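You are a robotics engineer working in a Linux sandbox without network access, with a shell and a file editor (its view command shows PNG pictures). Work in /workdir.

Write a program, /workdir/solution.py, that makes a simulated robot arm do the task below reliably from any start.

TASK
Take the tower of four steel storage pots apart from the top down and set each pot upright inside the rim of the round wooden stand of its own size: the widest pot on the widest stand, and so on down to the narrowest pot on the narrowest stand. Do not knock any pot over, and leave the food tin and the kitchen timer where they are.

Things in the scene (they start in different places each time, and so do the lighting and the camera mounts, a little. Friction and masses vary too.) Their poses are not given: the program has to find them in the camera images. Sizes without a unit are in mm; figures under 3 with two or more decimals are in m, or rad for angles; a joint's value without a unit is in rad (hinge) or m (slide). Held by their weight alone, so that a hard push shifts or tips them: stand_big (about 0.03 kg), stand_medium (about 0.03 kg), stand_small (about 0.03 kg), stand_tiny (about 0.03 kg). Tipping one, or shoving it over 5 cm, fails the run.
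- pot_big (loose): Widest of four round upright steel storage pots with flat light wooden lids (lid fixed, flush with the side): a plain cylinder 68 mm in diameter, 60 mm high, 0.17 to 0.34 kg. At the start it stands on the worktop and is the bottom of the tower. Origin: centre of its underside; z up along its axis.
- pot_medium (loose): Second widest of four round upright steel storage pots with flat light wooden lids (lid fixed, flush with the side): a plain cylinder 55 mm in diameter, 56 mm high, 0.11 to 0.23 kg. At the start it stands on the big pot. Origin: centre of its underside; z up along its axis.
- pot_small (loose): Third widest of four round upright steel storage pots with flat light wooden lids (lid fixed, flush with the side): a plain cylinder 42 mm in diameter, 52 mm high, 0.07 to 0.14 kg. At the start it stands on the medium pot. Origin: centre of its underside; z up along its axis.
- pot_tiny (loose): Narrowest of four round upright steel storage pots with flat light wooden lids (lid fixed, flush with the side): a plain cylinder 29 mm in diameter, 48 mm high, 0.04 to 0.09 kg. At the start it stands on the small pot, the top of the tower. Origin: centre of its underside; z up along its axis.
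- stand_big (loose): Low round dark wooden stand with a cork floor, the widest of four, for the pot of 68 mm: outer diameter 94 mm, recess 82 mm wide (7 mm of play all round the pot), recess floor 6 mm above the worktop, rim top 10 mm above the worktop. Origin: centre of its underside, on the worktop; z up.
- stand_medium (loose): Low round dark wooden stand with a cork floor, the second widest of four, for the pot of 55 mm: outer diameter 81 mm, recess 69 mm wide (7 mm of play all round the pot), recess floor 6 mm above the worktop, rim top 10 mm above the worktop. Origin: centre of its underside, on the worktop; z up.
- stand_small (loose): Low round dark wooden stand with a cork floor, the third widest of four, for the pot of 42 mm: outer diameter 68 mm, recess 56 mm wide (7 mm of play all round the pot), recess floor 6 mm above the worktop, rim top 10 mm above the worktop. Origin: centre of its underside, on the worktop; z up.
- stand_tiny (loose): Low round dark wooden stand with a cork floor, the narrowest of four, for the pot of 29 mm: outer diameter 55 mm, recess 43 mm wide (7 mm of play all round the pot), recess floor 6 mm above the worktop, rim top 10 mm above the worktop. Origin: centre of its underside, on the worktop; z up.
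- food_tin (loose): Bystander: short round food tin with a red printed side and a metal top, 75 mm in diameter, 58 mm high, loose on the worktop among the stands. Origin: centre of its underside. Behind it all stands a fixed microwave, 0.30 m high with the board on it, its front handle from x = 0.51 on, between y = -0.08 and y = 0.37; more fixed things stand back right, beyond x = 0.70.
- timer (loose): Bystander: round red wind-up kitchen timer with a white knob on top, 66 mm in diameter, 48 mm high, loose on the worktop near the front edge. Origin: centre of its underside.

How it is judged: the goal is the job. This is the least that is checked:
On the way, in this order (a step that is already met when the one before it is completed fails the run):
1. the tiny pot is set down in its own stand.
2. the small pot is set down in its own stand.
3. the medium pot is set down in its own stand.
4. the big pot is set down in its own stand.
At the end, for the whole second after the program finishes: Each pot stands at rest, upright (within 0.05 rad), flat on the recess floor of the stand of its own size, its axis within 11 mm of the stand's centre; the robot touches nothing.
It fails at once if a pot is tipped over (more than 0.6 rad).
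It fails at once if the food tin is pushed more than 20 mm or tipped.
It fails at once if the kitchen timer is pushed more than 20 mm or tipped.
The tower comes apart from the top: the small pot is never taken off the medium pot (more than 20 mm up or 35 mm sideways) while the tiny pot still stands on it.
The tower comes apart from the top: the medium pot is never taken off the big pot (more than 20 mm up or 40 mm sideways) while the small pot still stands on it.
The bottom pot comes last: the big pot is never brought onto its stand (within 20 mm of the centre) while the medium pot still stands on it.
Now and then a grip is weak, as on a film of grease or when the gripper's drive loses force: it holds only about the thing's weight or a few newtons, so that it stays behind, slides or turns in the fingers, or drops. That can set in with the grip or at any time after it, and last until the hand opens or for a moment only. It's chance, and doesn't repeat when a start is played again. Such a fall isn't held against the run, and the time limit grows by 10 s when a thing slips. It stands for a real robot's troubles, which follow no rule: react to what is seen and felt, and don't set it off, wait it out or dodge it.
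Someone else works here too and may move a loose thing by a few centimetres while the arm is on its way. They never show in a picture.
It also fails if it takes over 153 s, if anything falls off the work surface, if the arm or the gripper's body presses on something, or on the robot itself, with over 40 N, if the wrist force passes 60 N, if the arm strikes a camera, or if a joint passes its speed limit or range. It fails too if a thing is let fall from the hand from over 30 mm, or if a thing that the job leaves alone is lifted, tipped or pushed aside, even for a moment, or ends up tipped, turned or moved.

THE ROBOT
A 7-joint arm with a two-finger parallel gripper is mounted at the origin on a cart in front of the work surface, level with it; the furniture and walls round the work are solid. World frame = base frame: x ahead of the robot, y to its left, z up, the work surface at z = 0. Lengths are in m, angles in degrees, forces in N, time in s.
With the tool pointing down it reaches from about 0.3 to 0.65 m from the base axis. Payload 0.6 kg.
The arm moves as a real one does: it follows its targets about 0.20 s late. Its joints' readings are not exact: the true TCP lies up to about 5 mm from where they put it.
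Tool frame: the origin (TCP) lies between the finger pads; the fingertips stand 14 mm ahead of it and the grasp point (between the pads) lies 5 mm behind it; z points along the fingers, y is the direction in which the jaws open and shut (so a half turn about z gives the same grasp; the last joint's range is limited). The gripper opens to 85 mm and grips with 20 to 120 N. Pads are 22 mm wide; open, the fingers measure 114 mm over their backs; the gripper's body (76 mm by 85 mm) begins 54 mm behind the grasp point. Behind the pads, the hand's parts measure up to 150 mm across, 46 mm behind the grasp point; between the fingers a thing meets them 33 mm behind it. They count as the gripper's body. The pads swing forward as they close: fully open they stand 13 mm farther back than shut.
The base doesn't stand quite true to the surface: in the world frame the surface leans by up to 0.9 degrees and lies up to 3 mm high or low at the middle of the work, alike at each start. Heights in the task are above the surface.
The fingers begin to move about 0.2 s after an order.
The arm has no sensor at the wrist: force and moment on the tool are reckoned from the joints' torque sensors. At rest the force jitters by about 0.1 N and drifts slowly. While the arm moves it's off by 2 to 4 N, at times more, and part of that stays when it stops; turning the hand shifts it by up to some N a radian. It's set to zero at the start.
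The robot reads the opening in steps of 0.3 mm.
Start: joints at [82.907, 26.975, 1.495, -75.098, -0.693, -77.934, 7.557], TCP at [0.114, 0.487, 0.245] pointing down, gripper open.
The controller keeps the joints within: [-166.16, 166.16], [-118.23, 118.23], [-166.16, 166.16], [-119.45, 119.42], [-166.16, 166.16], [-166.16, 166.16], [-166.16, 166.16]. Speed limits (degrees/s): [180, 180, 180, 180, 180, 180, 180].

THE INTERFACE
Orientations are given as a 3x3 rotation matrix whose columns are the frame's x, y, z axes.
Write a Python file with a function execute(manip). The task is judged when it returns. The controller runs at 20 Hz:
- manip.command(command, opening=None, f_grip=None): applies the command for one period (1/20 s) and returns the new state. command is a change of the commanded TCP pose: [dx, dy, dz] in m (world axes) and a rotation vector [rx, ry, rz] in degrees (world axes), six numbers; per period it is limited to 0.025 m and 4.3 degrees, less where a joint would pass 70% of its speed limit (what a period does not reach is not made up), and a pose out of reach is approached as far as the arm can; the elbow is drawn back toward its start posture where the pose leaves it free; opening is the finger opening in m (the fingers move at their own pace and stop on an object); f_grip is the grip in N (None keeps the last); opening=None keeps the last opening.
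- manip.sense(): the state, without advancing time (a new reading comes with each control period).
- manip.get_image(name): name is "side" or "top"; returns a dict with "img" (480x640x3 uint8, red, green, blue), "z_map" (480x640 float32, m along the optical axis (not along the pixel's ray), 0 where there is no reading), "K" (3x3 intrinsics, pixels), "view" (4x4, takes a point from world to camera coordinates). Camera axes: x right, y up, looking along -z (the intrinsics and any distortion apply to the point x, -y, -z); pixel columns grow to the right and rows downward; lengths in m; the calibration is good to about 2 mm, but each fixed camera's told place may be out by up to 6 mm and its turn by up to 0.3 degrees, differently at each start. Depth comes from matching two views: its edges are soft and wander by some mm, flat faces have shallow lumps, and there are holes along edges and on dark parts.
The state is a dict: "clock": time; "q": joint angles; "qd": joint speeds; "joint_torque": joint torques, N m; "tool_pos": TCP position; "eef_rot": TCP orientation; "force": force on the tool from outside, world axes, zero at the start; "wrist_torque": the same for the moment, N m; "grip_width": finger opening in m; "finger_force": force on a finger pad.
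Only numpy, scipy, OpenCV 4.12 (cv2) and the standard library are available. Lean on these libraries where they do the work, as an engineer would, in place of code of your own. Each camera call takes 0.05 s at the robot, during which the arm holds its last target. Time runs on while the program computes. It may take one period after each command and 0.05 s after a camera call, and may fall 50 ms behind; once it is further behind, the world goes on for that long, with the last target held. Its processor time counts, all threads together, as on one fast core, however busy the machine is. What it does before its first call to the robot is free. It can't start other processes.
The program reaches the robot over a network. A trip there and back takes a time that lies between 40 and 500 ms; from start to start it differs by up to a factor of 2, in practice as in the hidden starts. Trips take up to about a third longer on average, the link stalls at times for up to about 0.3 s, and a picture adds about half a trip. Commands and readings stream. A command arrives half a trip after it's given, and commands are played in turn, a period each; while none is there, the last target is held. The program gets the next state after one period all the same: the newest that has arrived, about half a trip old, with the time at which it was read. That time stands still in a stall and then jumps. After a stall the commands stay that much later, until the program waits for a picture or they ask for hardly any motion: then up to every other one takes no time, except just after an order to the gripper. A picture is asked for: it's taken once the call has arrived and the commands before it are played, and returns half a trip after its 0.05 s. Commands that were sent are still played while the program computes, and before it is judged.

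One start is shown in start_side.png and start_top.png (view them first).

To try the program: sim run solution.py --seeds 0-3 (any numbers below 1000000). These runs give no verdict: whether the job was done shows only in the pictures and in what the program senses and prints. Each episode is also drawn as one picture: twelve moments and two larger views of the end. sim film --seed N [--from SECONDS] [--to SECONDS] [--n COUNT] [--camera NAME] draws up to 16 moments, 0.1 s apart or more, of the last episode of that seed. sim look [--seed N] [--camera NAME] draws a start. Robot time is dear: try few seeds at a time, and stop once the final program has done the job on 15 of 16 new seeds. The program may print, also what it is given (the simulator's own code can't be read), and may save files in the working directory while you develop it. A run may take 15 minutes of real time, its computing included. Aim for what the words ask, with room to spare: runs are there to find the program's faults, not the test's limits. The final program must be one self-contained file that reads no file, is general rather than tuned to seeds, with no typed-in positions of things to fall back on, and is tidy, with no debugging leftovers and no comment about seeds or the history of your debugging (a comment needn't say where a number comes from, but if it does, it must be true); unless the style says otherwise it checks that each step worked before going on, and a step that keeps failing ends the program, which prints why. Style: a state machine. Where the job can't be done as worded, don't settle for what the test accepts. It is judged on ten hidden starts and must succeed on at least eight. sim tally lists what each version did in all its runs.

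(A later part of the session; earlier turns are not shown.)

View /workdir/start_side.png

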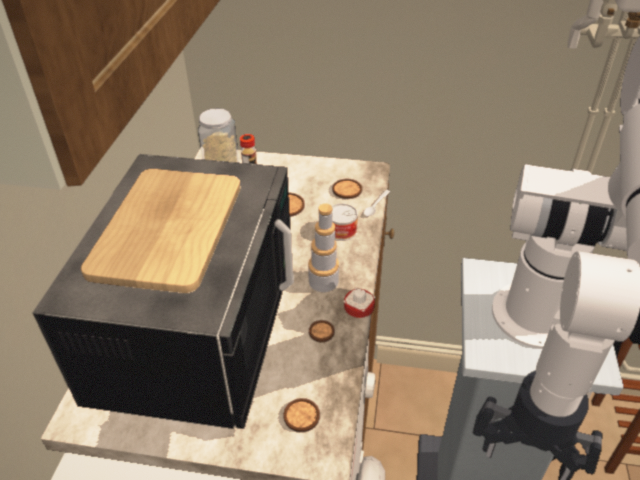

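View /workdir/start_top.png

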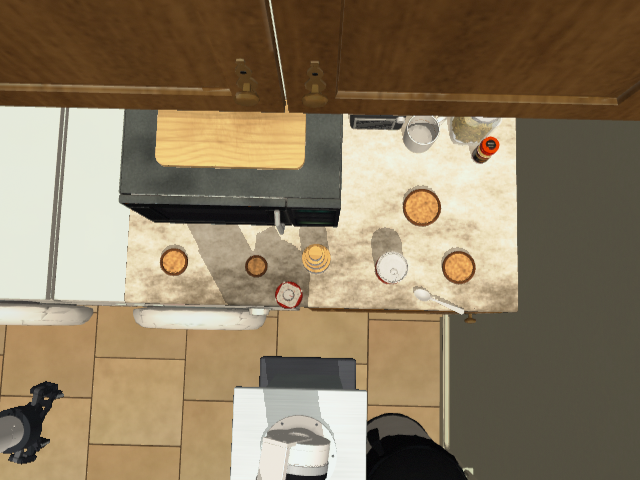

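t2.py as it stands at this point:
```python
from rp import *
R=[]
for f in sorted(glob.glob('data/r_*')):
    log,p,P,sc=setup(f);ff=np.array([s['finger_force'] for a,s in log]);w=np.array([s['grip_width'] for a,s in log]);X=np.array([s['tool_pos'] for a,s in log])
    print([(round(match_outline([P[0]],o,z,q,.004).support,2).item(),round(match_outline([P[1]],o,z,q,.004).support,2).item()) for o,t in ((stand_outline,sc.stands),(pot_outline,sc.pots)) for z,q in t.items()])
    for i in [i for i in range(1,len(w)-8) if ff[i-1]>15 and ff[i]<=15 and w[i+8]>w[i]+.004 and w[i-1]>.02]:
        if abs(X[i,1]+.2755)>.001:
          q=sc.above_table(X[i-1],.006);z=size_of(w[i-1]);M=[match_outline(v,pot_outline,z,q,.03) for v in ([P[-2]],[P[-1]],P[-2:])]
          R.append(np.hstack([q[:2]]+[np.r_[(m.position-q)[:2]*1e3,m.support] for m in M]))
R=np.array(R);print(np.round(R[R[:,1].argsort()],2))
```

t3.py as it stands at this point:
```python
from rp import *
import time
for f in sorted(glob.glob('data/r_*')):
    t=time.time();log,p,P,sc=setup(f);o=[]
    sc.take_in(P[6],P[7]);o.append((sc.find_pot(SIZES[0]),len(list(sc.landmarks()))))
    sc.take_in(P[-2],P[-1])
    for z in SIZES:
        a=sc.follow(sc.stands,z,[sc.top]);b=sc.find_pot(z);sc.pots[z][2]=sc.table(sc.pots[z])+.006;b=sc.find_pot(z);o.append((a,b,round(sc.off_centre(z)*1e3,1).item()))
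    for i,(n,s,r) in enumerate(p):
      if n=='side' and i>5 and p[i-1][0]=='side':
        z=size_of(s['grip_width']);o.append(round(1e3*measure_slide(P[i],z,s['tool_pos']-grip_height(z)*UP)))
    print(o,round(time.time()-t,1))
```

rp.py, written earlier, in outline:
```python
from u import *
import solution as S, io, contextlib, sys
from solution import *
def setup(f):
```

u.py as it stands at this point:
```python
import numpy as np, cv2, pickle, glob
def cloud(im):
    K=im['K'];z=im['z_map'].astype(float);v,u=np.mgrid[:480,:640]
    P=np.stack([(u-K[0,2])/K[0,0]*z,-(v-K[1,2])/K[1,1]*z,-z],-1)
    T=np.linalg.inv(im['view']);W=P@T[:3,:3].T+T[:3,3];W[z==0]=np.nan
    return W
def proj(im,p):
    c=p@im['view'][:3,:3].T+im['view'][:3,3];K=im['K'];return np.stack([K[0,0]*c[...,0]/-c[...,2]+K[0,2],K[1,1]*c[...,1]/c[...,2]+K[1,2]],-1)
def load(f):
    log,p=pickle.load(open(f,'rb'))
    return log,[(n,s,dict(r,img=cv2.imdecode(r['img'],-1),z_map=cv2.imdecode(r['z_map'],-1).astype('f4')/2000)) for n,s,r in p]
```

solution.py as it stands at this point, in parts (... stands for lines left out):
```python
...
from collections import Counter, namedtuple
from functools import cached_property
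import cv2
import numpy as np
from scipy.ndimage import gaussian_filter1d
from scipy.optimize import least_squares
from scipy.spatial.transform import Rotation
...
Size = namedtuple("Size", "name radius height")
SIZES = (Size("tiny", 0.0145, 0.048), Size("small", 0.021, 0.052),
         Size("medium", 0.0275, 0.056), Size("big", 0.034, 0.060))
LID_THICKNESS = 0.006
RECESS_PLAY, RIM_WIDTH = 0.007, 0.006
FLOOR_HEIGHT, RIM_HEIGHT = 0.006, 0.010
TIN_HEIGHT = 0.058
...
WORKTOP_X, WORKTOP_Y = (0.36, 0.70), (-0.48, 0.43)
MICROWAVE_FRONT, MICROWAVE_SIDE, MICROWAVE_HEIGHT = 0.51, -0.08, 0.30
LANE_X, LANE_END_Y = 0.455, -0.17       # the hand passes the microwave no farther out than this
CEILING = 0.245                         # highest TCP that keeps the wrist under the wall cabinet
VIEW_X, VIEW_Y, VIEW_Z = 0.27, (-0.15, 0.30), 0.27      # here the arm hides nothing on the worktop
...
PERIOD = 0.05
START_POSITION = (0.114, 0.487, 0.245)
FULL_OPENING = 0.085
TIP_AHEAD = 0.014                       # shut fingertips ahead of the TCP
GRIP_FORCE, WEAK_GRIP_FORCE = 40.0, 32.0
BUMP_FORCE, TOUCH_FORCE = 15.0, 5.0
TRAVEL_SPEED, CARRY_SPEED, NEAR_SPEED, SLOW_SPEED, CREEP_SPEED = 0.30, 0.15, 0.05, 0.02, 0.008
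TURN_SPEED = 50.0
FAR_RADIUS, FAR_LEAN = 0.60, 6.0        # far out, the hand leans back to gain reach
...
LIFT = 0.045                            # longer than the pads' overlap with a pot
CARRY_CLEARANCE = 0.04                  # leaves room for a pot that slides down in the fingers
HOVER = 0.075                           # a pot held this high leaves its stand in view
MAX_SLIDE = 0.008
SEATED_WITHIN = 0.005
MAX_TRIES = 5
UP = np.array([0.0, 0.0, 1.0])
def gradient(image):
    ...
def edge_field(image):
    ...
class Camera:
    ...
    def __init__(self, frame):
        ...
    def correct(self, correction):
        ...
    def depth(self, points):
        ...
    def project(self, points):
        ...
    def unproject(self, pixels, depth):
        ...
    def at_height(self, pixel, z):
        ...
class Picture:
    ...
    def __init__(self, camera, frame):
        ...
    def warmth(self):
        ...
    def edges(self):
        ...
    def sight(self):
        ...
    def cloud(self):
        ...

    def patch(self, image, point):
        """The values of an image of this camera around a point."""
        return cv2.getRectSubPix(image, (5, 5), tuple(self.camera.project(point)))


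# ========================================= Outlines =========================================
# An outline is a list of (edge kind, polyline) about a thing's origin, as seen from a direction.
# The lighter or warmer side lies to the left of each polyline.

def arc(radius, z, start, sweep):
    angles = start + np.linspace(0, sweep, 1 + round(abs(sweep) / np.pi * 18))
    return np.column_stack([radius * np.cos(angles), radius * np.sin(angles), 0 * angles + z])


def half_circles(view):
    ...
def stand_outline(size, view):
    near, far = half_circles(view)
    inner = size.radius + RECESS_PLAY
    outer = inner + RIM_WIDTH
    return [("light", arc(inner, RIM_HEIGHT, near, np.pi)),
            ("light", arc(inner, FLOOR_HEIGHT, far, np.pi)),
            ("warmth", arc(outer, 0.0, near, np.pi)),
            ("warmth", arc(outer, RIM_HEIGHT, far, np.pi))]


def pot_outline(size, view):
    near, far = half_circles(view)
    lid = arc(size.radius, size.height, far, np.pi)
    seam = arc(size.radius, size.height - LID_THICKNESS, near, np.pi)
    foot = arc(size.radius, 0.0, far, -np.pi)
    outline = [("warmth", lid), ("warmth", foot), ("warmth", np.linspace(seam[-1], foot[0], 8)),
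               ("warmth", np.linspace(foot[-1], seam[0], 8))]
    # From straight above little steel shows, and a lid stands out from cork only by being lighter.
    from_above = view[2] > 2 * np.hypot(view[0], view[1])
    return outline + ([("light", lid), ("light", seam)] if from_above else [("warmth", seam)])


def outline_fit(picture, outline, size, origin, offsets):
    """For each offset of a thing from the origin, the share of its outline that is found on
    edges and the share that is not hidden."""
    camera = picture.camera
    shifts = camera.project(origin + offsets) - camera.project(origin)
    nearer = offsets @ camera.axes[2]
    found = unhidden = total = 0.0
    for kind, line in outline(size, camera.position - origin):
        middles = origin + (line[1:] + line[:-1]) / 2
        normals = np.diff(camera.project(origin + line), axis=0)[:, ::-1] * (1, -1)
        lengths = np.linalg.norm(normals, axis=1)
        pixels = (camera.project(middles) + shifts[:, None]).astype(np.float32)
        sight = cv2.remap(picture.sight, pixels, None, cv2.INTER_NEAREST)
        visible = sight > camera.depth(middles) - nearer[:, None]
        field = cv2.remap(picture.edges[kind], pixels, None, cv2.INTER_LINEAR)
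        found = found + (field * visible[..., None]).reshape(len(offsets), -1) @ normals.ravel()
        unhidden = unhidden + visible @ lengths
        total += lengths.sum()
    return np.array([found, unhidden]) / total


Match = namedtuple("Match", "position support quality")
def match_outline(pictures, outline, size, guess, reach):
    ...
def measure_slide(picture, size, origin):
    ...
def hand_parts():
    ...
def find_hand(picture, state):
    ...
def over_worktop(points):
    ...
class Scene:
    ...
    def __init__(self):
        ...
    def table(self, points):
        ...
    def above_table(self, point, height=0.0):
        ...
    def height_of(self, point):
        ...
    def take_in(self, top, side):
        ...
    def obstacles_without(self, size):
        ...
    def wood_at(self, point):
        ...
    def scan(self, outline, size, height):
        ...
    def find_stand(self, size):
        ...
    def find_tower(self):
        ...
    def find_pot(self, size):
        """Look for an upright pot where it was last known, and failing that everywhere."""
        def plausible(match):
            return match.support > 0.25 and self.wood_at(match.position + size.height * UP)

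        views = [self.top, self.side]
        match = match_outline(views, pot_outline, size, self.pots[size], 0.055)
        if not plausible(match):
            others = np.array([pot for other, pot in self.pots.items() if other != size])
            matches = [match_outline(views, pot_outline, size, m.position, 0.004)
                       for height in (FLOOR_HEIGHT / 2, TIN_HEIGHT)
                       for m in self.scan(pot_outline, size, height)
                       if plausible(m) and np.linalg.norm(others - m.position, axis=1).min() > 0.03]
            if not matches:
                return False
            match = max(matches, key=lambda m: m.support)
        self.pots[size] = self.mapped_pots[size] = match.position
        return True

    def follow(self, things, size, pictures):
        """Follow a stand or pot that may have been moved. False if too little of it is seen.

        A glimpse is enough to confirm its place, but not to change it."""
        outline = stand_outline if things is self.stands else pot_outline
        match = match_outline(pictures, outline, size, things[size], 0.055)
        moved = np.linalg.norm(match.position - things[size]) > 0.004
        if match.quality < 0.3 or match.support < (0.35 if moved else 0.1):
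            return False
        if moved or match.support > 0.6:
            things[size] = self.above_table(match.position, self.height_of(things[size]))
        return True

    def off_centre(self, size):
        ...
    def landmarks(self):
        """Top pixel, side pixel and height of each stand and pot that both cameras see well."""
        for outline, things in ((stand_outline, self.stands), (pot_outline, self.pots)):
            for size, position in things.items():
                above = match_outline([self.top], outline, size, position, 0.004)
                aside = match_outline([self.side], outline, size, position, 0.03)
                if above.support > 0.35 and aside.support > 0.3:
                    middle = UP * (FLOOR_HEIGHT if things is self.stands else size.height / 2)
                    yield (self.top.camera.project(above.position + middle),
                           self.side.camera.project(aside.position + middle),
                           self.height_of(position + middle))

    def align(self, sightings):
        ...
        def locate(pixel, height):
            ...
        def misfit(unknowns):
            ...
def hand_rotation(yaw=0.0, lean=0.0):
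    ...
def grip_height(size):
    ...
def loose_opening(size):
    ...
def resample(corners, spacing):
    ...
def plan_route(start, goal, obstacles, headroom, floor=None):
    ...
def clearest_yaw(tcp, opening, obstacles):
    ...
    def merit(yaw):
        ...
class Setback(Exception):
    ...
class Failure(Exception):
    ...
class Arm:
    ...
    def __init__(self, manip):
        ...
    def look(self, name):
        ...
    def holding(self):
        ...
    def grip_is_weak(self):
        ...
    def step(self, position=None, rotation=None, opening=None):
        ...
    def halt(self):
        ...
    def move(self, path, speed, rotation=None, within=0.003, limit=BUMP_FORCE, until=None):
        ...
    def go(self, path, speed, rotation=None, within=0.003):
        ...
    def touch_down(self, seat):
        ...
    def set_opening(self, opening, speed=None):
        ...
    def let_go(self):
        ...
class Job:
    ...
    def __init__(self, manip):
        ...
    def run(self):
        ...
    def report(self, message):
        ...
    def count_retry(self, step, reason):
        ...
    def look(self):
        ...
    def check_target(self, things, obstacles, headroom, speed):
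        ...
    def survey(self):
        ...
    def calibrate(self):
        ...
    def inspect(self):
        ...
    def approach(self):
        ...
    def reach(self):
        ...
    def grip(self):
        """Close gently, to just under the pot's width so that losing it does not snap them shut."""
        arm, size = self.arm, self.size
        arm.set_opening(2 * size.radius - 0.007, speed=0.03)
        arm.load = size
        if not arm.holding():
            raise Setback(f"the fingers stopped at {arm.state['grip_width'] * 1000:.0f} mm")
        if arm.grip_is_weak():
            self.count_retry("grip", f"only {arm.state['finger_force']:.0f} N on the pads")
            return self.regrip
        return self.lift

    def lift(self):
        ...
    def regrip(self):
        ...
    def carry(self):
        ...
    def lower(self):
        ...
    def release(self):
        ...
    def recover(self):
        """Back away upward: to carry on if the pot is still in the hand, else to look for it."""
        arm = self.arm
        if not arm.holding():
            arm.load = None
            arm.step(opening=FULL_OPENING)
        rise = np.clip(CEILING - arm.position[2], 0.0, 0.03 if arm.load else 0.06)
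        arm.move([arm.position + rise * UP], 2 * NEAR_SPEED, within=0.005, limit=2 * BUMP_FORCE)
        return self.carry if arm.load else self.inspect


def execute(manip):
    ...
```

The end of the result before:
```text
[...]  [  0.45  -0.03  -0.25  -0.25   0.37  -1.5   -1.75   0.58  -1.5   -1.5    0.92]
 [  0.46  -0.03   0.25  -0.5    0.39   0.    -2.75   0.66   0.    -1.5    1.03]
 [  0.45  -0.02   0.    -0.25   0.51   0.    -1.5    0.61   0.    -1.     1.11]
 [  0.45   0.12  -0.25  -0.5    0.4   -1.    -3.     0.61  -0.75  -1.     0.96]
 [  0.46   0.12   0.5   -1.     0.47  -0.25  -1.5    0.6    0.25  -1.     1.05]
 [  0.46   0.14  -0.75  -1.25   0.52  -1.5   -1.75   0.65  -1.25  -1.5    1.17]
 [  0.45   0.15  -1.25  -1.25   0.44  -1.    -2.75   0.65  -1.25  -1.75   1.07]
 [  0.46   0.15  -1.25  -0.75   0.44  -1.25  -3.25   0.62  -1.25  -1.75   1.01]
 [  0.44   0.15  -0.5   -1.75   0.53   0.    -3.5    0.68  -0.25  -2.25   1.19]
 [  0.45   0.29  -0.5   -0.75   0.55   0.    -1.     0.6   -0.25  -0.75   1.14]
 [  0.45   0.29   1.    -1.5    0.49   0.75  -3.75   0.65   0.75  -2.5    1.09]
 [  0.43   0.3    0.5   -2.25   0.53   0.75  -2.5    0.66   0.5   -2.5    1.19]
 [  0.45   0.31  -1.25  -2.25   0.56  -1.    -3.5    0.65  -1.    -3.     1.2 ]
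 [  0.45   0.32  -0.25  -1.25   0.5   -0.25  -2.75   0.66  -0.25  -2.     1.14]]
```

```bash
cd /workdir; python3 - <<'E'
s=open('solution.py').read()
s=s.replace('''# An outline is a list of (edge kind, polyline) about a thing's origin, as seen from a direction.
# The lighter or warmer side lies to the left of each polyline.
''','''# An outline is a list of (kinds of edge, polyline) about a thing's origin, as seen from a
# direction. The lighter or warmer side lies to the left of each polyline.

LIGHT, WARMTH = ("light",), ("warmth",)

''')
s=s.replace('[("light", arc(inner','[(LIGHT, arc(inner').replace('("light", arc(inner','(LIGHT, arc(inner').replace('("warmth", arc(outer','(WARMTH, arc(outer')
a=s.index('    outline = [("warmth", lid)');b=s.index("def outline_fit")
s=s[:a]+'''    # From straight above little steel shows, and a lid stands out from cork only by being lighter.
    lid_edges = WARMTH + LIGHT if view[2] > 2 * np.hypot(view[0], view[1]) else WARMTH
    return [(lid_edges, lid), (lid_edges, seam), (WARMTH, foot),
            (WARMTH, np.linspace(seam[-1], foot[0], 8)),
            (WARMTH, np.linspace(foot[-1], seam[0], 8))]


'''+s[b:]
s=s.replace("for kind, line in outline(size","for kinds, line in outline(size")
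s=s.replace('''        field = cv2.remap(picture.edges[kind], pixels, None, cv2.INTER_LINEAR)
        found = found + (field * visible[..., None]).reshape(len(offsets), -1) @ normals.ravel()
''','''        fields = [cv2.remap(picture.edges[kind], pixels, None, cv2.INTER_LINEAR) for kind in kinds]
        along = [f[..., 0] * normals[:, 0] + f[..., 1] * normals[:, 1] for f in fields]
        found = found + np.sum(np.max(along, axis=0) * visible, axis=1)
''')
s=s.replace('''        match = match_outline(views, pot_outline, size, self.pots[size], 0.055)
        if not plausible(match):''','''        match = match_outline([self.top], pot_outline, size, self.pots[size], 0.055)
        if match.support < 0.5:
            match = match_outline(views, pot_outline, size, self.pots[size], 0.055)
        if not plausible(match):''')
open('solution.py','w').write(s)
E
python3 t2.py; python3 t3.py; cat > t4.py <<'E'
from rp import *
for f in sorted(glob.glob('data/r_*')):
    log,p,P,sc=setup(f);tw={z:q.copy() for z,q in sc.pots.items()};o=[]
    I=[i for i,(n,s,r) in enumerate(p) if n=='top' and i>5 and s['tool_pos'][0]<.3]
    for i in I:
      sc.take_in(P[i],P[i+1]);r=[]
      for z in SIZES:
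        m=match_outline([P[i]],pot_outline,z,tw[z],.055);n=match_outline([P[i+1]],pot_outline,z,tw[z],.055);w=sc.wood_at(m.position+z.height*UP)
        r.append('%.2f%s'%(m.support,'*' if w else ''))
        if w: r[-1]+='(%.0f,%.0f|%.2f)'%(*(n.position-m.position)[:2]*1e3,n.support);break
      o.append(' '.join(r))
    print(np.round(tw[SIZES[0]][:2],2),' ; '.join(o))
E
python3 t4.py
```

```text
[(0.73, 0.02), (0.75, 0.6), (0.76, 0.64), (0.76, 0.65), (0.6, 0.49), (0.56, 0.42), (0.53, 0.4), (0.46, 0.38)]
[(0.77, 0.6), (0.77, 0.64), (0.77, 0.18), (0.78, 0.55), (0.59, 0.3), (0.55, 0.38), (0.53, 0.41), (0.46, 0.4)]
[(0.68, 0.61), (0.69, 0.41), (0.71, 0.62), (0.71, 0.34), (0.61, 0.53), (0.58, 0.37), (0.57, 0.45), (0.38, 0.42)]
[(0.76, 0.19), (0.77, 0.65), (0.79, 0.62), (0.78, 0.67), (0.58, 0.5), (0.58, 0.42), (0.54, 0.41), (0.45, 0.36)]
[(0.74, 0.2), (0.73, 0.61), (0.75, 0.55), (0.77, 0.25), (0.6, 0.51), (0.55, 0.5), (0.48, 0.36), (0.37, 0.41)]
[(0.71, 0.05), (0.71, 0.19), (0.73, 0.56), (0.73, 0.61), (0.6, 0.56), (0.6, 0.4), (0.54, 0.44), (0.45, 0.41)]
[(0.75, 0.58), (0.74, 0.59), (0.77, 0.61), (0.76, 0.18), (0.61, 0.47), (0.55, 0.45), (0.53, 0.48), (0.45, 0.45)]
[(0.72, 0.62), (0.72, 0.66), (0.72, 0.63), (0.76, 0.67), (0.62, 0.52), (0.57, 0.29), (0.52, 0.14), (0.44, 0.15)]
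[[  0.47  -0.39   0.25   1.     0.73   1.    -0.25   0.61   0.25   1.     1.32]
 [  0.45  -0.36  -3.    -0.25   0.68  -2.5   -1.25   0.65  -2.75  -0.25   1.32]
 [  0.45  -0.35   1.25   1.75   0.69   1.25   0.     0.61   1.     1.25   1.29]
 [  0.47  -0.35   0.5    0.5    0.71   1.    -2.5    0.58   0.5    0.     1.25]
 [  0.59  -0.29   0.5    0.25   0.72   0.75  -0.25   0.33   0.5    0.25   1.05]
 [  0.6   -0.27  -0.25   0.25   0.69 -28.    29.5    0.06  -0.25   0.25   0.69]
 [  0.59  -0.27   0.5    0.     0.75  -0.25   2.     0.16   0.25   0.25   0.91]
 [  0.62  -0.26   0.5   -1.25   0.7  -20.   -16.5    0.04   0.5   -1.25   0.7 ]
 [  0.59  -0.26  -0.25   0.75   0.67  -0.75   2.     0.21  -0.25   0.75   0.88]
 [  0.6   -0.25   0.25   0.25   0.73   0.5   -1.5    0.18   0.     0.25   0.9 ]
 [  0.41  -0.24  -1.    -0.25   0.62  -0.5   -0.75   0.59  -0.75  -0.25   1.2 ]
 [  0.43  -0.23  -0.75  -0.75   0.67  -0.5   -1.5    0.58  -0.5   -0.75   1.24]
 [  0.43  -0.19  -1.75  -1.25   0.68  -1.5   -1.     0.61  -1.75  -1.25   1.28]
 [  0.43  -0.19  -0.25   0.     0.68  -0.75  -0.5    0.64  -0.5   -0.5    1.32]
 [  0.46  -0.06  -0.25  -0.75   0.7   -1.    -0.75   0.63  -0.5   -0.75   1.33]
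 [  0.46  -0.04  -0.75  -1.25   0.67  -0.5   -2.25   0.62  -0.75  -1.25   1.28]
 [  0.46  -0.04  -1.25  -0.75   0.62  -1.    -0.75   0.6   -1.25  -0.75   1.22]
 [  0.45  -0.03  -1.    -0.75   0.69  -1.5   -1.     0.58  -1.25  -1.     1.26]
 [  0.46  -0.03  -0.25  -0.5    0.64   0.    -1.5    0.67  -0.25  -0.75   1.29]
 [  0.45  -0.02  -0.25   0.25   0.6   -0.5   -1.     0.61  -0.5   -0.25   1.2 ]
 [  0.45   0.12  -0.75  -0.75   0.64  -0.75  -1.25   0.61  -0.75  -1.     1.25]
 [  0.46   0.12  -0.25  -1.25   0.76   0.    -0.75   0.6   -0.25  -1.25   1.35]
 [  0.46   0.14  -1.5   -1.5    0.7   -1.5   -0.5    0.65  -1.5   -1.25   1.35]
 [  0.45   0.15  -1.25  -1.75   0.7   -1.    -2.75   0.65  -1.25  -1.75   1.34]
 [  0.46   0.15  -1.25  -1.5    0.7   -1.25  -3.25   0.62  -1.25  -2.     1.3 ]
 [  0.44   0.15  -0.5   -2.25   0.67   0.    -3.5    0.68  -0.25  -2.5    1.34]
 [  0.45   0.29   0.     0.25   0.69   0.    -1.25   0.59  -0.25   0.     1.27]
 [  0.45   0.29   1.25  -1.75   0.75   0.75  -4.25   0.64   1.    -2.75   1.35]
 [  0.43   0.3    0.5   -2.25   0.74   0.5   -2.25   0.65   0.5   -2.25   1.39]
 [  0.45   0.31  -0.75  -1.25   0.66  -1.    -3.5    0.65  -1.25  -2.75   1.29]
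 [  0.45   0.32   0.    -1.75   0.73  -0.25  -3.25   0.66  -0.25  -2.25   1.35]]
[(True, 7), (True, True, 1.6), (True, True, 3.3), (True, True, 1.6), (True, True, 2.2), -3, 1, 6, 1] 3.1
[(True, 6), (True, True, 2.0), (True, True, 2.2), (True, True, 0.3), (True, True, 1.3), 2, 0, 0, 1] 3.0
[(True, 8), (True, True, 0.6), (True, True, 0.9), (True, True, 0.9), (True, True, 5.1), -4, 23, -1, 0] 3.1
[(True, 7), (True, True, 4.6), (True, True, 1.8), (True, True, 2.6), (True, True, 1.8), -1, 2, 3, 2] 3.1
[(True, 6), (True, True, 0.3), (True, True, 0.5), (True, True, 0.2), (True, True, 1.7), -3, 4, 2, 1] 3.1
[(True, 6), (True, True, 0.8), (True, True, 0.6), (True, True, 1.4), (True, True, 2.4), 0, 1, 0, 0] 3.2
[(True, 7), (True, True, 1.5), (True, True, 2.3), (True, True, 0.7), (True, True, 1.5), -3, 0, -1, 0] 3.0
[(True, 4), (True, True, 1.6), (True, True, 2.3), (True, True, 2.2), (True, True, 2.8), -4, -4, 0, 0] 3.1
[ 0.46 -0.39] 0.60*(1,-2|0.49) ; 0.41 0.64*(0,-2|0.54) ; 0.41 0.44 0.68*(1,-2|0.55) ; 0.28 0.31 0.34 0.59*(-0,-1|0.52) ; 0.28 0.27 0.27 0.25
[0.44 0.32] 0.58*(-4,44|0.29) ; 0.41 0.62*(0,1|0.45) ; 0.35 0.42 0.63*(1,1|0.52) ; 0.31 0.35 0.40 0.57*(0,2|0.52) ; 0.27 0.26 0.30 0.26
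[0.44 0.29] 0.61*(-0,-0|0.48) ; 0.38 0.65*(0,0|0.32) ; 0.36 0.42 0.65*(0,2|0.59) ; 0.36 0.42 0.65*(0,2|0.59) ; 0.30 0.30 0.32 0.49*(-1,2|0.55) ; 0.30 0.26 0.26 0.25
[ 0.45 -0.36] 0.59*(1,-1|0.52) ; 0.42 0.64*(0,-1|0.56) ; 0.37 0.41 0.65*(0,-1|0.57) ; 0.31 0.33 0.38 0.58*(-1,-1|0.50) ; 0.30 0.26 0.25 0.24
[ 0.44 -0.2 ] 0.56*(1,-1|0.44) ; 0.33 0.61*(-1,0|0.59) ; 0.34 0.38 0.61*(1,-2|0.33) ; 0.33 0.30 0.24 0.49*(0,-2|0.56) ; 0.28 0.25 0.27 0.27
[0.44 0.15] 0.58*(0,-2|0.51) ; 0.37 0.61*(0,-1|0.55) ; 0.33 0.36 0.62*(1,-1|0.61) ; 0.33 0.39 0.64*(0,-0|0.60) ; 0.33 0.34 0.29 0.53*(1,0|0.58) ; 0.29 0.27 0.24 0.25
[0.43 0.32] 0.60*(0,1|0.47) ; 0.43 0.65*(0,1|0.59) ; 0.35 0.42 0.64*(-0,1|0.62) ; 0.32 0.31 0.34 0.59*(0,1|0.59) ; 0.33 0.27 0.25 0.25
[ 0.6  -0.29] 0.59*(1,2|0.52) ; 0.35 0.66*(0,1|0.34) ; 0.30 0.37 0.66*(1,1|0.25) ; 0.31 0.28 0.32 0.58*(1,-1|0.19) ; 0.22 0.21 0.21 0.19
```

```bash
cd /workdir; python3 - <<'E'
s=open('solution.py').read()
s=s.replace("match.support > 0.25 and self.wood_at","match.support > 0.4 and self.wood_at")
s=s.replace("if match.quality < 0.3 or match.support < (0.35 if moved else 0.1):","if match.quality < 0.4 or match.support < (0.45 if moved else 0.12):")
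s=s.replace("if above.support > 0.35 and aside.support > 0.3:","if above.support > 0.45 and aside.support > 0.35:")
open('solution.py','w').write(s)
E
python3 mkdev.py; sim run dev.py --seeds 14-21 > o3.txt; grep -vE "drawn|printed" o3.txt
```

```text
seed 14: ran (93.11 s, 2.28 s of it while the program computed)
  peaks (forces smoothed over 0.04 s; joint_speed as a share of its limit): {'wrist_N': 10.92, 'joint_speed': 0.46}
    data/s_224041209.pkl
    DBG follow pot tiny [-1.5  2.5] [0.47 0.57] True
    DBG 24.6 touch tiny [ 0.46 -0.35] 1.1 40
    DBG follow stand small [-32.5 -50.3] [0.16 0.12] False
    DBG 50.4 touch small [ 0.59 -0.27] 1.4 41
    DBG 69.8 touch medium [0.45 0.29] 0.9 43
    DBG 87.5 touch big [ 0.44 -0.2 ] 0.8 45
     91.0 s  done: each pot stands in its stand (mm off centre: tiny 1.1, small 0.6, medium 2.5, big 1.5)
seed 15: ran (95.63 s, 2.16 s of it while the program computed)
  peaks (forces smoothed over 0.04 s; joint_speed as a share of its limit): {'wrist_N': 13.37, 'joint_speed': 0.46}
    data/s_224041066.pkl
    DBG follow stand tiny [-37.5 -54.8] [0.18 0.11] False
    DBG 33.6 touch tiny [ 0.6  -0.28] 2.7 40
    DBG 53.6 touch small [ 0.44 -0.19] 1.4 41
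    DBG 72.3 touch medium [0.45 0.31] 0.5 43
    DBG yaw -15
    DBG 89.9 touch big [ 0.45 -0.02] 0.9 46
     93.6 s  done: each pot stands in its stand (mm off centre: tiny 0.5, small 1.1, medium 1.5, big 0.6)
seed 16: ran (98.75 s, 1.97 s of it while the program computed)
  peaks (forces smoothed over 0.04 s; joint_speed as a share of its limit): {'wrist_N': 9.5, 'joint_speed': 0.46}; upsets: ['stand_tiny was moved 20 mm at 21.9 s']
    data/s_224041032.pkl
    DBG follow stand tiny [19.3 -3.7] [0.87 0.6 ] True
    DBG 29.4 touch tiny [0.46 0.29] 0.2 40
    DBG 49.4 touch small [ 0.47 -0.38] 0.1 41
    DBG follow pot medium [1.2 0.3] [0.13 0.47] True
     60.2 s  grip: only 5 N on the pads
    DBG 73.9 touch medium [0.45 0.11] -0.3 43
    DBG follow pot big [0.5 1. ] [0.13 0.46] True
    DBG 93.1 touch big [ 0.43 -0.2 ] -0.3 46
     96.6 s  done: each pot stands in its stand (mm off centre: tiny 2.5, small 0.7, medium 2.9, big 0.9)
seed 17: ran (90.76 s, 2.29 s of it while the program computed)
  peaks (forces smoothed over 0.04 s; joint_speed as a share of its limit): {'wrist_N': 9.52, 'joint_speed': 0.46}
    data/s_224040981.pkl
    DBG follow stand tiny [50.3 44.3] [0.22 0.12] False
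    DBG 29.0 touch tiny [ 0.45 -0.37] 1.0 40
    DBG 46.9 touch small [ 0.46 -0.06] 0.1 41
    DBG follow stand medium [2.2 1. ] [0.17 0.56] True
    DBG 64.8 touch medium [ 0.6  -0.27] 1.2 43
    DBG 85.2 touch big [0.45 0.28] 0.7 46
     88.7 s  done: each pot stands in its stand (mm off centre: tiny 0.4, small 1.8, medium 1.3, big 3.1)
seed 18: ran (99.74 s, 2.22 s of it while the program computed)
  peaks (forces smoothed over 0.04 s; joint_speed as a share of its limit): {'wrist_N': 11.31, 'joint_speed': 0.46}; upsets: ['stand_tiny was moved 35 mm at 21.2 s']
    data/s_224160378.pkl
     15.8 s  grip: only 4 N on the pads
    DBG follow stand tiny [-49.3 -55.7] [0.2  0.12] False
    DBG follow stand tiny [30.8 16.8] [0.7 0.7] True
    DBG 34.2 touch tiny [ 0.64 -0.25] 0.8 40
    DBG 54.1 touch small [ 0.45 -0.06] -0.8 41
    DBG 72.5 touch medium [ 0.45 -0.19] -0.2 43
    DBG 94.2 touch big [0.44 0.31] -0.9 45
     97.6 s  done: each pot stands in its stand (mm off centre: tiny 0.5, small 2.1, medium 1.3, big 2.2)
seed 19: ran (103.4 s, 2.26 s of it while the program computed)
  peaks (forces smoothed over 0.04 s; joint_speed as a share of its limit): {'wrist_N': 11.68, 'joint_speed': 0.46}
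    data/s_224166841.pkl
    DBG follow stand tiny [-40.5 -45.5] [0.13 0.09] False
    DBG 31.4 touch tiny [ 0.6  -0.27] 0.5 40
    DBG 53.1 touch small [0.45 0.14] -0.6 41
    DBG 76.3 touch medium [0.44 0.32] 0.2 43
    DBG yaw -30
    DBG 97.8 touch big [ 0.45 -0.02] -0.3 46
    101.3 s  done: each pot stands in its stand (mm off centre: tiny 1.0, small 1.5, medium 1.8, big 1.8)
seed 20: ran (97.47 s, 2.15 s of it while the program computed)
  peaks (forces smoothed over 0.04 s; joint_speed as a share of its limit): {'wrist_N': 9.93, 'joint_speed': 0.46}; upsets: ['stand_tiny was moved 26 mm at 19.4 s']
    data/s_224183165.pkl
    DBG follow stand tiny [-19.   16.3] [0.28 0.6 ] False
    DBG follow stand tiny [-21.   15.8] [0.87 0.58] True
    DBG 33.1 touch tiny [ 0.59 -0.28] 1.5 40
    DBG 52.2 touch small [0.43 0.3 ] 0.7 41
    DBG 72.3 touch medium [ 0.46 -0.36] 1.4 43
    DBG 91.9 touch big [ 0.43 -0.23] 1.1 46
     95.4 s  done: each pot stands in its stand (mm off centre: tiny 0.8, small 2.1, medium 0.5, big 1.0)
seed 21: ran (92.37 s, 2.23 s of it while the program computed)
  peaks (forces smoothed over 0.04 s; joint_speed as a share of its limit): {'wrist_N': 10.39, 'joint_speed': 0.46}
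    data/s_224218251.pkl
    DBG 26.9 touch tiny [ 0.45 -0.22] 1.8 40
    DBG 49.1 touch small [ 0.46 -0.36] 3.0 41
    DBG 67.8 touch medium [0.45 0.15] 0.7 43
    DBG 86.8 touch big [ 0.46 -0.03] 1.4 47
     90.2 s  done: each pot stands in its stand (mm off centre: tiny 1.3, small 1.3, medium 0.6, big 0.9)
8 run
```

```bash
cd /workdir; cat > inj.py <<'E'
import random as _r
_go=Arm.go;_dropped=set();_which=_r.SystemRandom().choice([('tiny','medium'),('small','big'),('tiny','small')])
def go(self,path,speed,rotation=None,within=0.003):
    if self.load and len(path)>20 and self.load.name in _which and self.load not in _dropped:
        _dropped.add(self.load);goal=np.array(path[_r.SystemRandom().randrange(len(path)//6,len(path)-2)]);step=self.step;size=self.load
        def st(position=None,rotation=None,opening=None):
            if position is not None and np.linalg.norm(position[:2]-goal[:2])<.012:
                del self.step;opening=2*size.radius+.008;_dbg(self.state['clock'],'INJECT',size.name,np.round(position,3))
            step(position,rotation,opening)
        self.step=st
    _go(self,path,speed,rotation,within)
Arm.go=go
_fp=Scene.find_pot
def fp(self,size):
    o=self.pots[size].copy();r=_fp(self,size)
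    if np.linalg.norm(o-self.pots[size])>.006:_dbg('found',size.name,np.round(self.pots[size],3))
    return r
Scene.find_pot=fp
E
python3 mkdev.py inj.py; sim run dev.py --seeds 22-27 > o4.txt; grep -vE "printed" o4.txt
```

```text
seed 22: ran (53.94 s, 3.82 s of it while the program computed)
  peaks (forces smoothed over 0.04 s; joint_speed as a share of its limit): {'wrist_N': 9.71, 'joint_speed': 0.46}
    data/s_224356816.pkl
     15.9 s  grip: only 8 N on the pads
    DBG 27.2 touch tiny [ 0.44 -0.22] -0.5 40
    DBG follow pot small [0.8 2.5] [0.4  0.56] True
    DBG 40.1167 INJECT small [ 0.512 -0.348  0.147]
     40.5 s  carry: the small pot slipped out of the fingers
     43.8 s  inspect: the small pot was not found standing upright
     45.7 s  inspect: the small pot was not found standing upright
     47.7 s  inspect: the small pot was not found standing upright
     49.7 s  inspect: the small pot was not found standing upright
     51.6 s  inspect: the small pot was not found standing upright
     51.6 s  stopped: inspect failed 5 times: the small pot was not found standing upright
seed 23: ran (30.62 s, 3.5 s of it while the program computed)
  peaks (forces smoothed over 0.04 s; joint_speed as a share of its limit): {'wrist_N': 2.83, 'joint_speed': 0.46}; upsets: ['stand_tiny was moved 27 mm at 5.4 s']
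    data/s_224356902.pkl
    DBG follow stand tiny [21.3 17. ] [0.73 0.73] True
    DBG 17.7667 INJECT tiny [ 0.445 -0.094  0.177]
     18.1 s  carry: the tiny pot slipped out of the fingers
    DBG follow stand tiny [14.  -4.5] [0.72 0.72] True
     20.8 s  inspect: the tiny pot was not found standing upright
     22.7 s  inspect: the tiny pot was not found standing upright
     24.6 s  inspect: the tiny pot was not found standing upright
     26.6 s  inspect: the tiny pot was not found standing upright
     28.5 s  inspect: the tiny pot was not found standing upright
     28.5 s  stopped: inspect failed 5 times: the tiny pot was not found standing upright
seed 24: ran (52.43 s, 3.92 s of it while the program computed)
  peaks (forces smoothed over 0.04 s; joint_speed as a share of its limit): {'wrist_N': 17.1, 'joint_speed': 0.46}; upsets: ['stand_tiny was moved 35 mm at 10.1 s']
    data/s_224356857.pkl
    DBG follow stand tiny [-31.2 -15.2] [0.51 0.51] True
    DBG 25.5 touch tiny [ 0.42 -0.25] -0.9 40
    DBG 38.6083 INJECT small [ 0.494 -0.35   0.128]
     38.9 s  carry: the small pot slipped out of the fingers
     42.1 s  inspect: the small pot was not found standing upright
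     44.1 s  inspect: the small pot was not found standing upright
     46.0 s  inspect: the small pot was not found standing upright
     48.0 s  inspect: the small pot was not found standing upright
     50.1 s  inspect: the small pot was not found standing upright
     50.1 s  stopped: inspect failed 5 times: the small pot was not found standing upright
seed 25: ran (109.79 s, 3.09 s of it while the program computed)
  peaks (forces smoothed over 0.04 s; joint_speed as a share of its limit): {'wrist_N': 11.34, 'joint_speed': 0.46}
    data/s_224356827.pkl
    DBG 25.0 touch tiny [0.43 0.28] 0.4 40
    DBG 39.4083 INJECT small [ 0.453 -0.349  0.077]
     39.7 s  carry: the small pot slipped out of the fingers
    DBG found small [ 0.456 -0.379  0.004]
    DBG follow pot small [ 0.  -3.2] [0.62 0.61] True
    DBG 57.4 touch small [ 0.46 -0.39] -2.3 42
    DBG 75.5 touch medium [0.44 0.12] 0.5 43
    DBG 87.2333 INJECT big [ 0.44  -0.1    0.081]
     87.5 s  carry: the big pot slipped out of the fingers
    DBG found big [ 0.441 -0.09  -0.002]
    DBG 104.0 touch big [ 0.44 -0.2 ] 0.6 46
    107.5 s  done: each pot stands in its stand (mm off centre: tiny 2.1, small 1.1, medium 1.3, big 0.3)
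seed 26: ran (58.38 s, 3.71 s of it while the program computed)
  peaks (forces smoothed over 0.04 s; joint_speed as a share of its limit): {'wrist_N': 8.26, 'joint_speed': 0.46}
    data/s_224400893.pkl
     15.5 s  grip: only 2 N on the pads
    DBG 30.2 touch tiny [0.44 0.29] -0.2 40
    DBG follow pot small [0.8 3.8] [0.34 0.54] True
    DBG 45.0333 INJECT small [ 0.454 -0.162  0.074]
     45.3 s  carry: the small pot slipped out of the fingers
    DBG follow stand small [-0.5  5.3] [0.65 0.65] True
     48.4 s  inspect: the small pot was not found standing upright
     50.3 s  inspect: the small pot was not found standing upright
     52.3 s  inspect: the small pot was not found standing upright
     54.2 s  inspect: the small pot was not found standing upright
     56.1 s  inspect: the small pot was not found standing upright
     56.1 s  stopped: inspect failed 5 times: the small pot was not found standing upright
seed 27: ran (50.37 s, 3.78 s of it while the program computed)
  peaks (forces smoothed over 0.04 s; joint_speed as a share of its limit): {'wrist_N': 9.52, 'joint_speed': 0.46}; upsets: ['stand_tiny was moved 32 mm at 5.9 s']
    data/s_224433032.pkl
    DBG follow stand tiny [-26.5  18. ] [0.75 0.75] True
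    DBG 25.3 touch tiny [ 0.42 -0.18] -0.4 40
    DBG 37.225 INJECT small [0.454 0.119 0.181]
     37.5 s  carry: the small pot slipped out of the fingers
    DBG follow stand small [ 0.  -3.2] [0.79 0.79] True
     40.3 s  inspect: the small pot was not found standing upright
     42.2 s  inspect: the small pot was not found standing upright
     44.2 s  inspect: the small pot was not found standing upright
     46.1 s  inspect: the small pot was not found standing upright
     48.1 s  inspect: the small pot was not found standing upright
     48.1 s  stopped: inspect failed 5 times: the small pot was not found standing upright
seed 22 drawn, picture: /workdir/pics/film_41_22.png
seed 23 drawn, picture: /workdir/pics/film_41_23.png
seed 24 drawn, picture: /workdir/pics/film_41_24.png
seed 25 drawn, picture: /workdir/pics/film_41_25.png
seed 26 drawn, picture: /workdir/pics/film_41_26.png
seed 27 drawn, picture: /workdir/pics/film_41_27.png
6 run
```

```bash
cd /workdir; python3 -c "
from u import *
T=[]
for f in '224356816 224356902 224356857 224400893 224433032'.split():
  log,p=load(f'data/s_{f}.pkl');a=p[-2][2]['img'][170:330,120:520,::-1];b=p[-1][2]['img'][140:440,240:400,::-1].transpose(1,0,2)[:,::-1]
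  T.append(np.hstack([a,b]))
cv2.imwrite('pics/m.png',cv2.resize(np.vstack(T),None,fx=2.2,fy=2.2,interpolation=cv2.INTER_CUBIC))"; sim film --seed 26 --from 45 --to 46.5 --n 12 --camera side
```

View /workdir/pics/m.png

```text
picture: /workdir/pics/part_1_26.png
```

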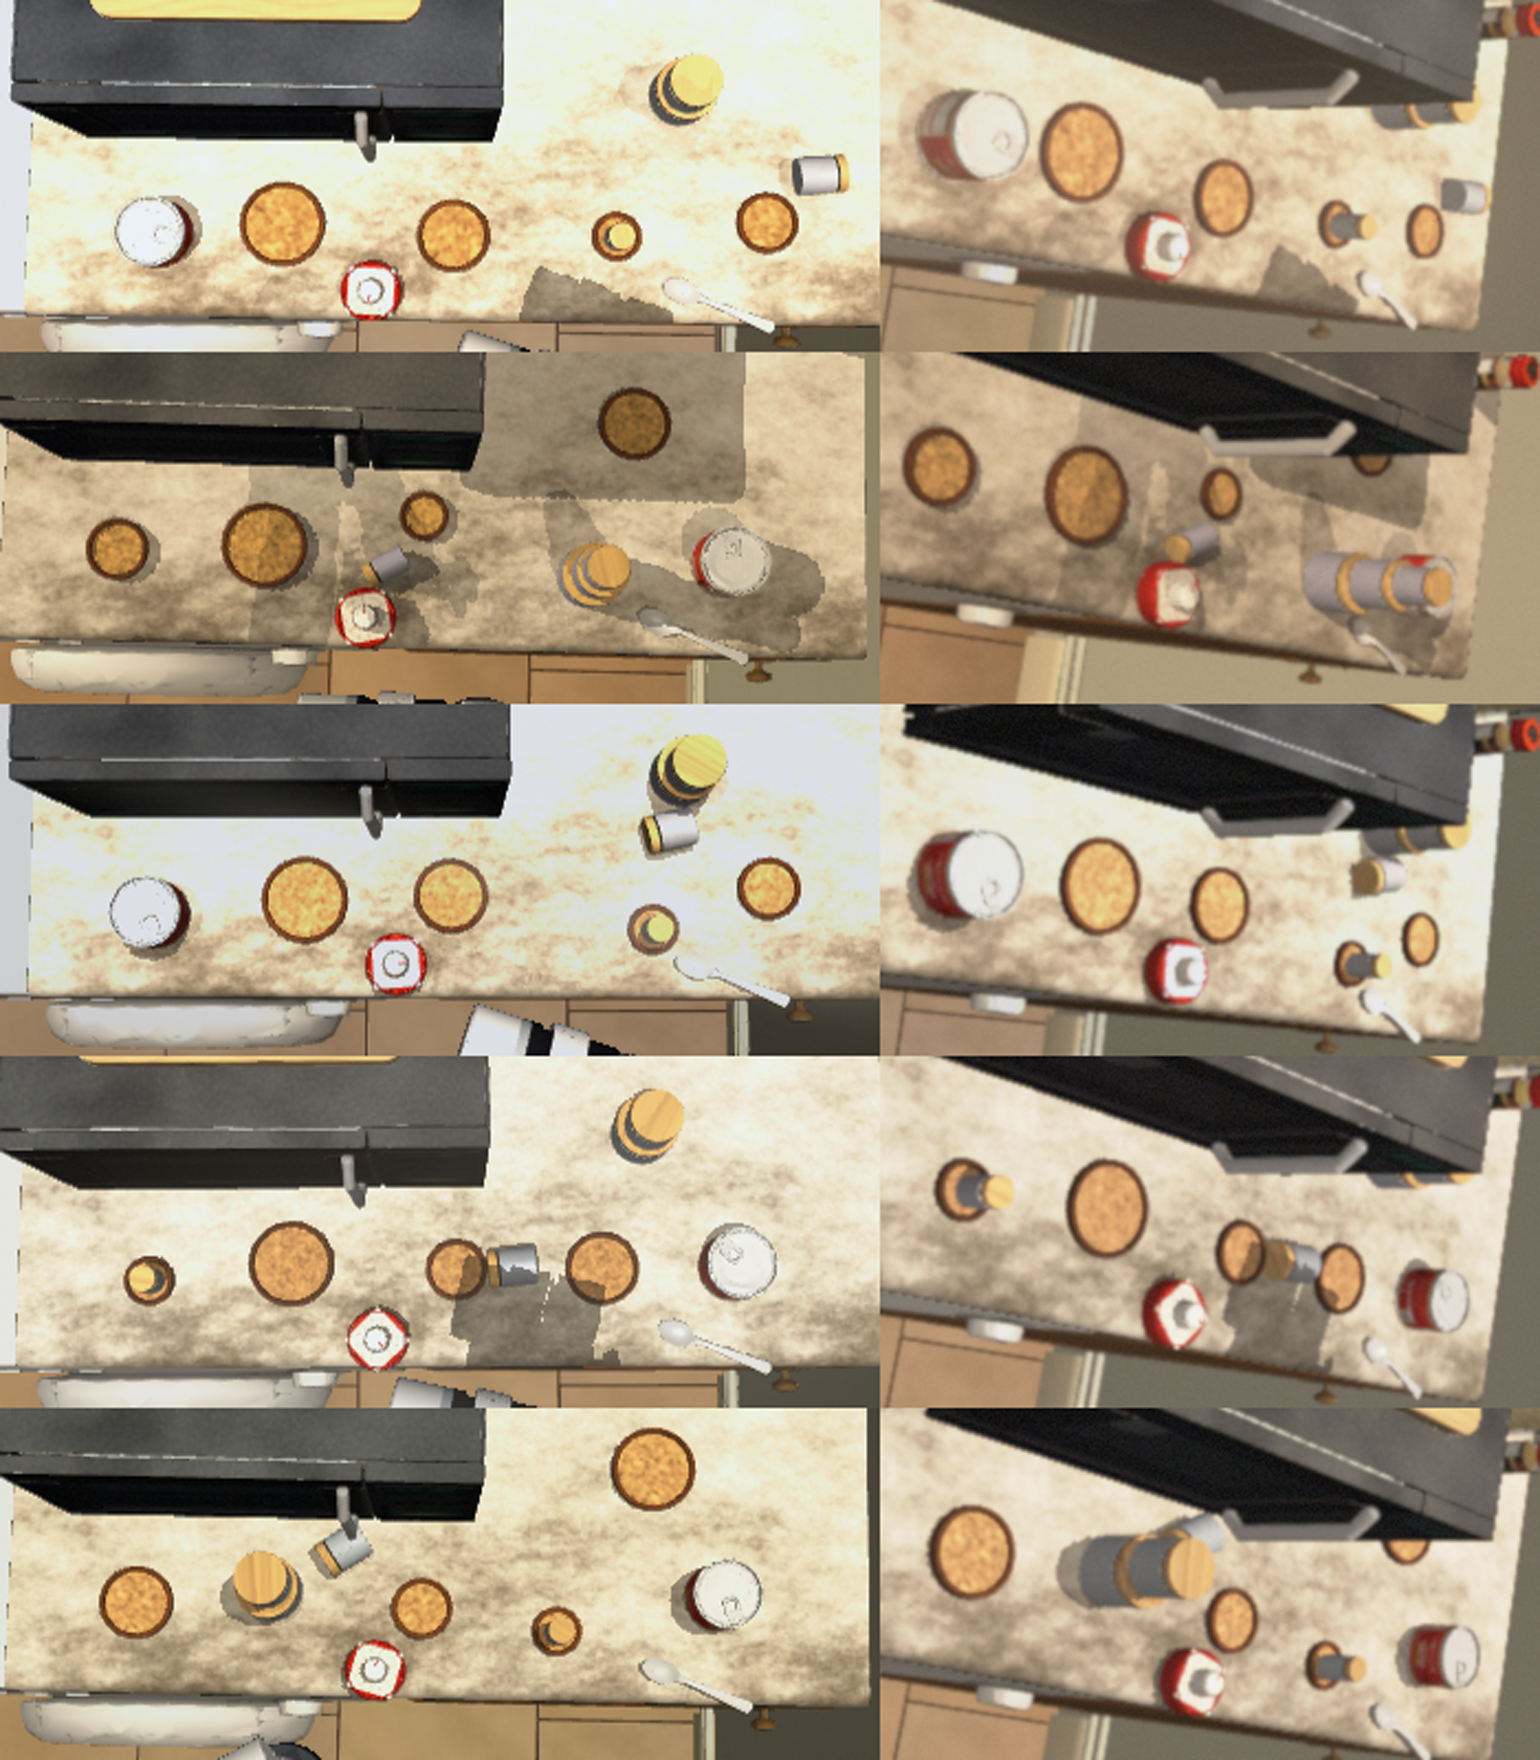

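```bash
cd /workdir; cat > dips.py <<'E'
from u import *
import sys
n=0
for f in sorted(sum((glob.glob(g) for g in sys.argv[1:]),[])):
  log,p=pickle.load(open(f,'rb'));F=22 if '/r_' in f else 36;op=None;t0=None;last=None;ev=[]
  for a,s in log:
    if a[1] is not None:
      if op is not None and a[1]>op+1e-4: t0=None
      op=a[1]
    if t0 is None and s['finger_force']>F and s['grip_width']>.02 and op<s['grip_width']-.002:t0=s['clock'];n+=1
    if t0 is not None and s['finger_force']<F:ev.append((t0,s['clock']-t0,s['finger_force']))
  for t in sorted({e[0] for e in ev}):
    e=[x for x in ev if x[0]==t];print(f,'grip at %.1f weak %.2f..%.2f s after, %.1f N'%(t,e[0][1],e[-1][1],np.median([x[2] for x in e])))
print(n,'grips')
E
python3 dips.py 'data/r_*' 'data/s_*'
python3 - <<'E'
s=open('solution.py').read()
s=s.replace('''            arm.load = None
            arm.step(opening=FULL_OPENING)''','''            arm.load = None
            arm.set_opening(FULL_OPENING)''')
s=s.replace('''"""Close gently, to just under the pot's width so that losing it does not snap them shut."""''','''"""Close the fingers gently, to just under the pot's width so that they cannot snap shut."""''')
open('solution.py','w').write(s)
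E
cat > inj2.py <<'E'
_once=set()
def _first(k):
    if k in _once: return False
    _once.add(k);_dbg('INJECT',k);return True
_w=Arm.grip_is_weak
def w(self): return _w(self) or (self.load.name=='tiny' and self.state['tool_pos'][2]>.215 and _first('weak in lift'))
Arm.grip_is_weak=w
_ms=measure_slide
def measure_slide(p,size,o): return .02 if size.name=='small' and _first('slide') else _ms(p,size,o)
_st=Arm.step
def st(self,position=None,rotation=None,opening=None):
    if self.load and position is not None:
        if self.load.name=='medium' and .091<position[2]<.1 and position[2]>self.position[2] and _first('left behind'): opening=.061
        if self.load.name=='big' and 'up' in _once and position[2]<.052 and _first('drop in stand'): opening=.074
        if self.load.name=='big' and position[2]>.09: _once.add('up')
    _st(self,position,rotation,opening)
Arm.step=st
E
python3 mkdev.py inj2.py; sim run dev.py --seeds 28-29 | grep -v printed
```

```text
data/r_223313554.pkl grip at 36.5 weak 0.15..1.45 s after, 4.3 N
data/r_223313562.pkl grip at 14.8 weak 0.40..10.32 s after, 19.0 N
data/r_223442306.pkl grip at 44.4 weak 3.22..3.22 s after, 10.3 N
data/r_223442306.pkl grip at 62.4 weak 0.20..4.60 s after, 1.0 N
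data/s_224041032.pkl grip at 59.6 weak 0.15..0.55 s after, 4.8 N
data/s_224160378.pkl grip at 15.3 weak 0.30..0.50 s after, 3.9 N
data/s_224356816.pkl grip at 15.5 weak 0.35..0.45 s after, 8.4 N
data/s_224400893.pkl grip at 15.0 weak 0.30..0.50 s after, 1.8 N
84 grips
seed 28: ran (131.1 s, 2.89 s of it while the program computed)
  peaks (forces smoothed over 0.04 s; joint_speed as a share of its limit): {'wrist_N': 14.42, 'joint_speed': 0.46}
    data/s_224573327.pkl
    DBG INJECT weak in lift
     16.8 s  lift: the grip weakened or the pot caught on something
    DBG follow stand tiny [-48.8 -55.5] [0.31 0.15] False
    DBG 33.0 touch tiny [ 0.45 -0.03] 0.2 41
    DBG INJECT slide
     44.5 s  lift: the pot is held poorly and slid 20 mm
    DBG 59.3 touch small [ 0.45 -0.23] 0.8 41
    DBG INJECT left behind
     70.2 s  lift: the grip weakened or the pot caught on something
     70.2 s  regrip: the medium pot slipped out of the fingers
    DBG 88.1 touch medium [0.45 0.32] 1.0 43
    DBG INJECT drop in stand
    107.1 s  lower: the big pot slipped out of the fingers
    DBG 124.8 touch big [ 0.45 -0.38] -2.1 46
    128.7 s  done: each pot stands in its stand (mm off centre: tiny 0.7, small 1.3, medium 2.3, big 1.5)
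seed 29: ran (126.76 s, 3.06 s of it while the program computed)
  peaks (forces smoothed over 0.04 s; joint_speed as a share of its limit): {'wrist_N': 13.22, 'joint_speed': 0.46}
    data/s_224573307.pkl
    DBG INJECT weak in lift
     16.5 s  lift: the grip weakened or the pot caught on something
    DBG follow stand tiny [ 1.8 -0.7] [0.27 0.47] True
    DBG 28.9 touch tiny [ 0.44 -0.05] 0.2 41
     38.6 s  grip: only 9 N on the pads
    DBG INJECT slide
     42.7 s  lift: the pot is held poorly and slid 20 mm
    DBG 56.5 touch small [0.43 0.3 ] 0.3 41
    DBG INJECT left behind
     66.7 s  lift: the grip weakened or the pot caught on something
     66.8 s  regrip: the medium pot slipped out of the fingers
    DBG 86.4 touch medium [ 0.47 -0.38] 1.9 43
    DBG INJECT drop in stand
    104.2 s  lower: the big pot slipped out of the fingers
    DBG follow pot big [-0.5 -3.5] [0.57 0.6 ] True
    DBG 120.9 touch big [ 0.45 -0.19] -1.8 46
    124.4 s  done: each pot stands in its stand (mm off centre: tiny 1.6, small 0.9, medium 2.2, big 1.1)
seed 28 drawn, picture: /workdir/pics/film_43_28.png
seed 29 drawn, picture: /workdir/pics/film_43_29.png
2 run
```

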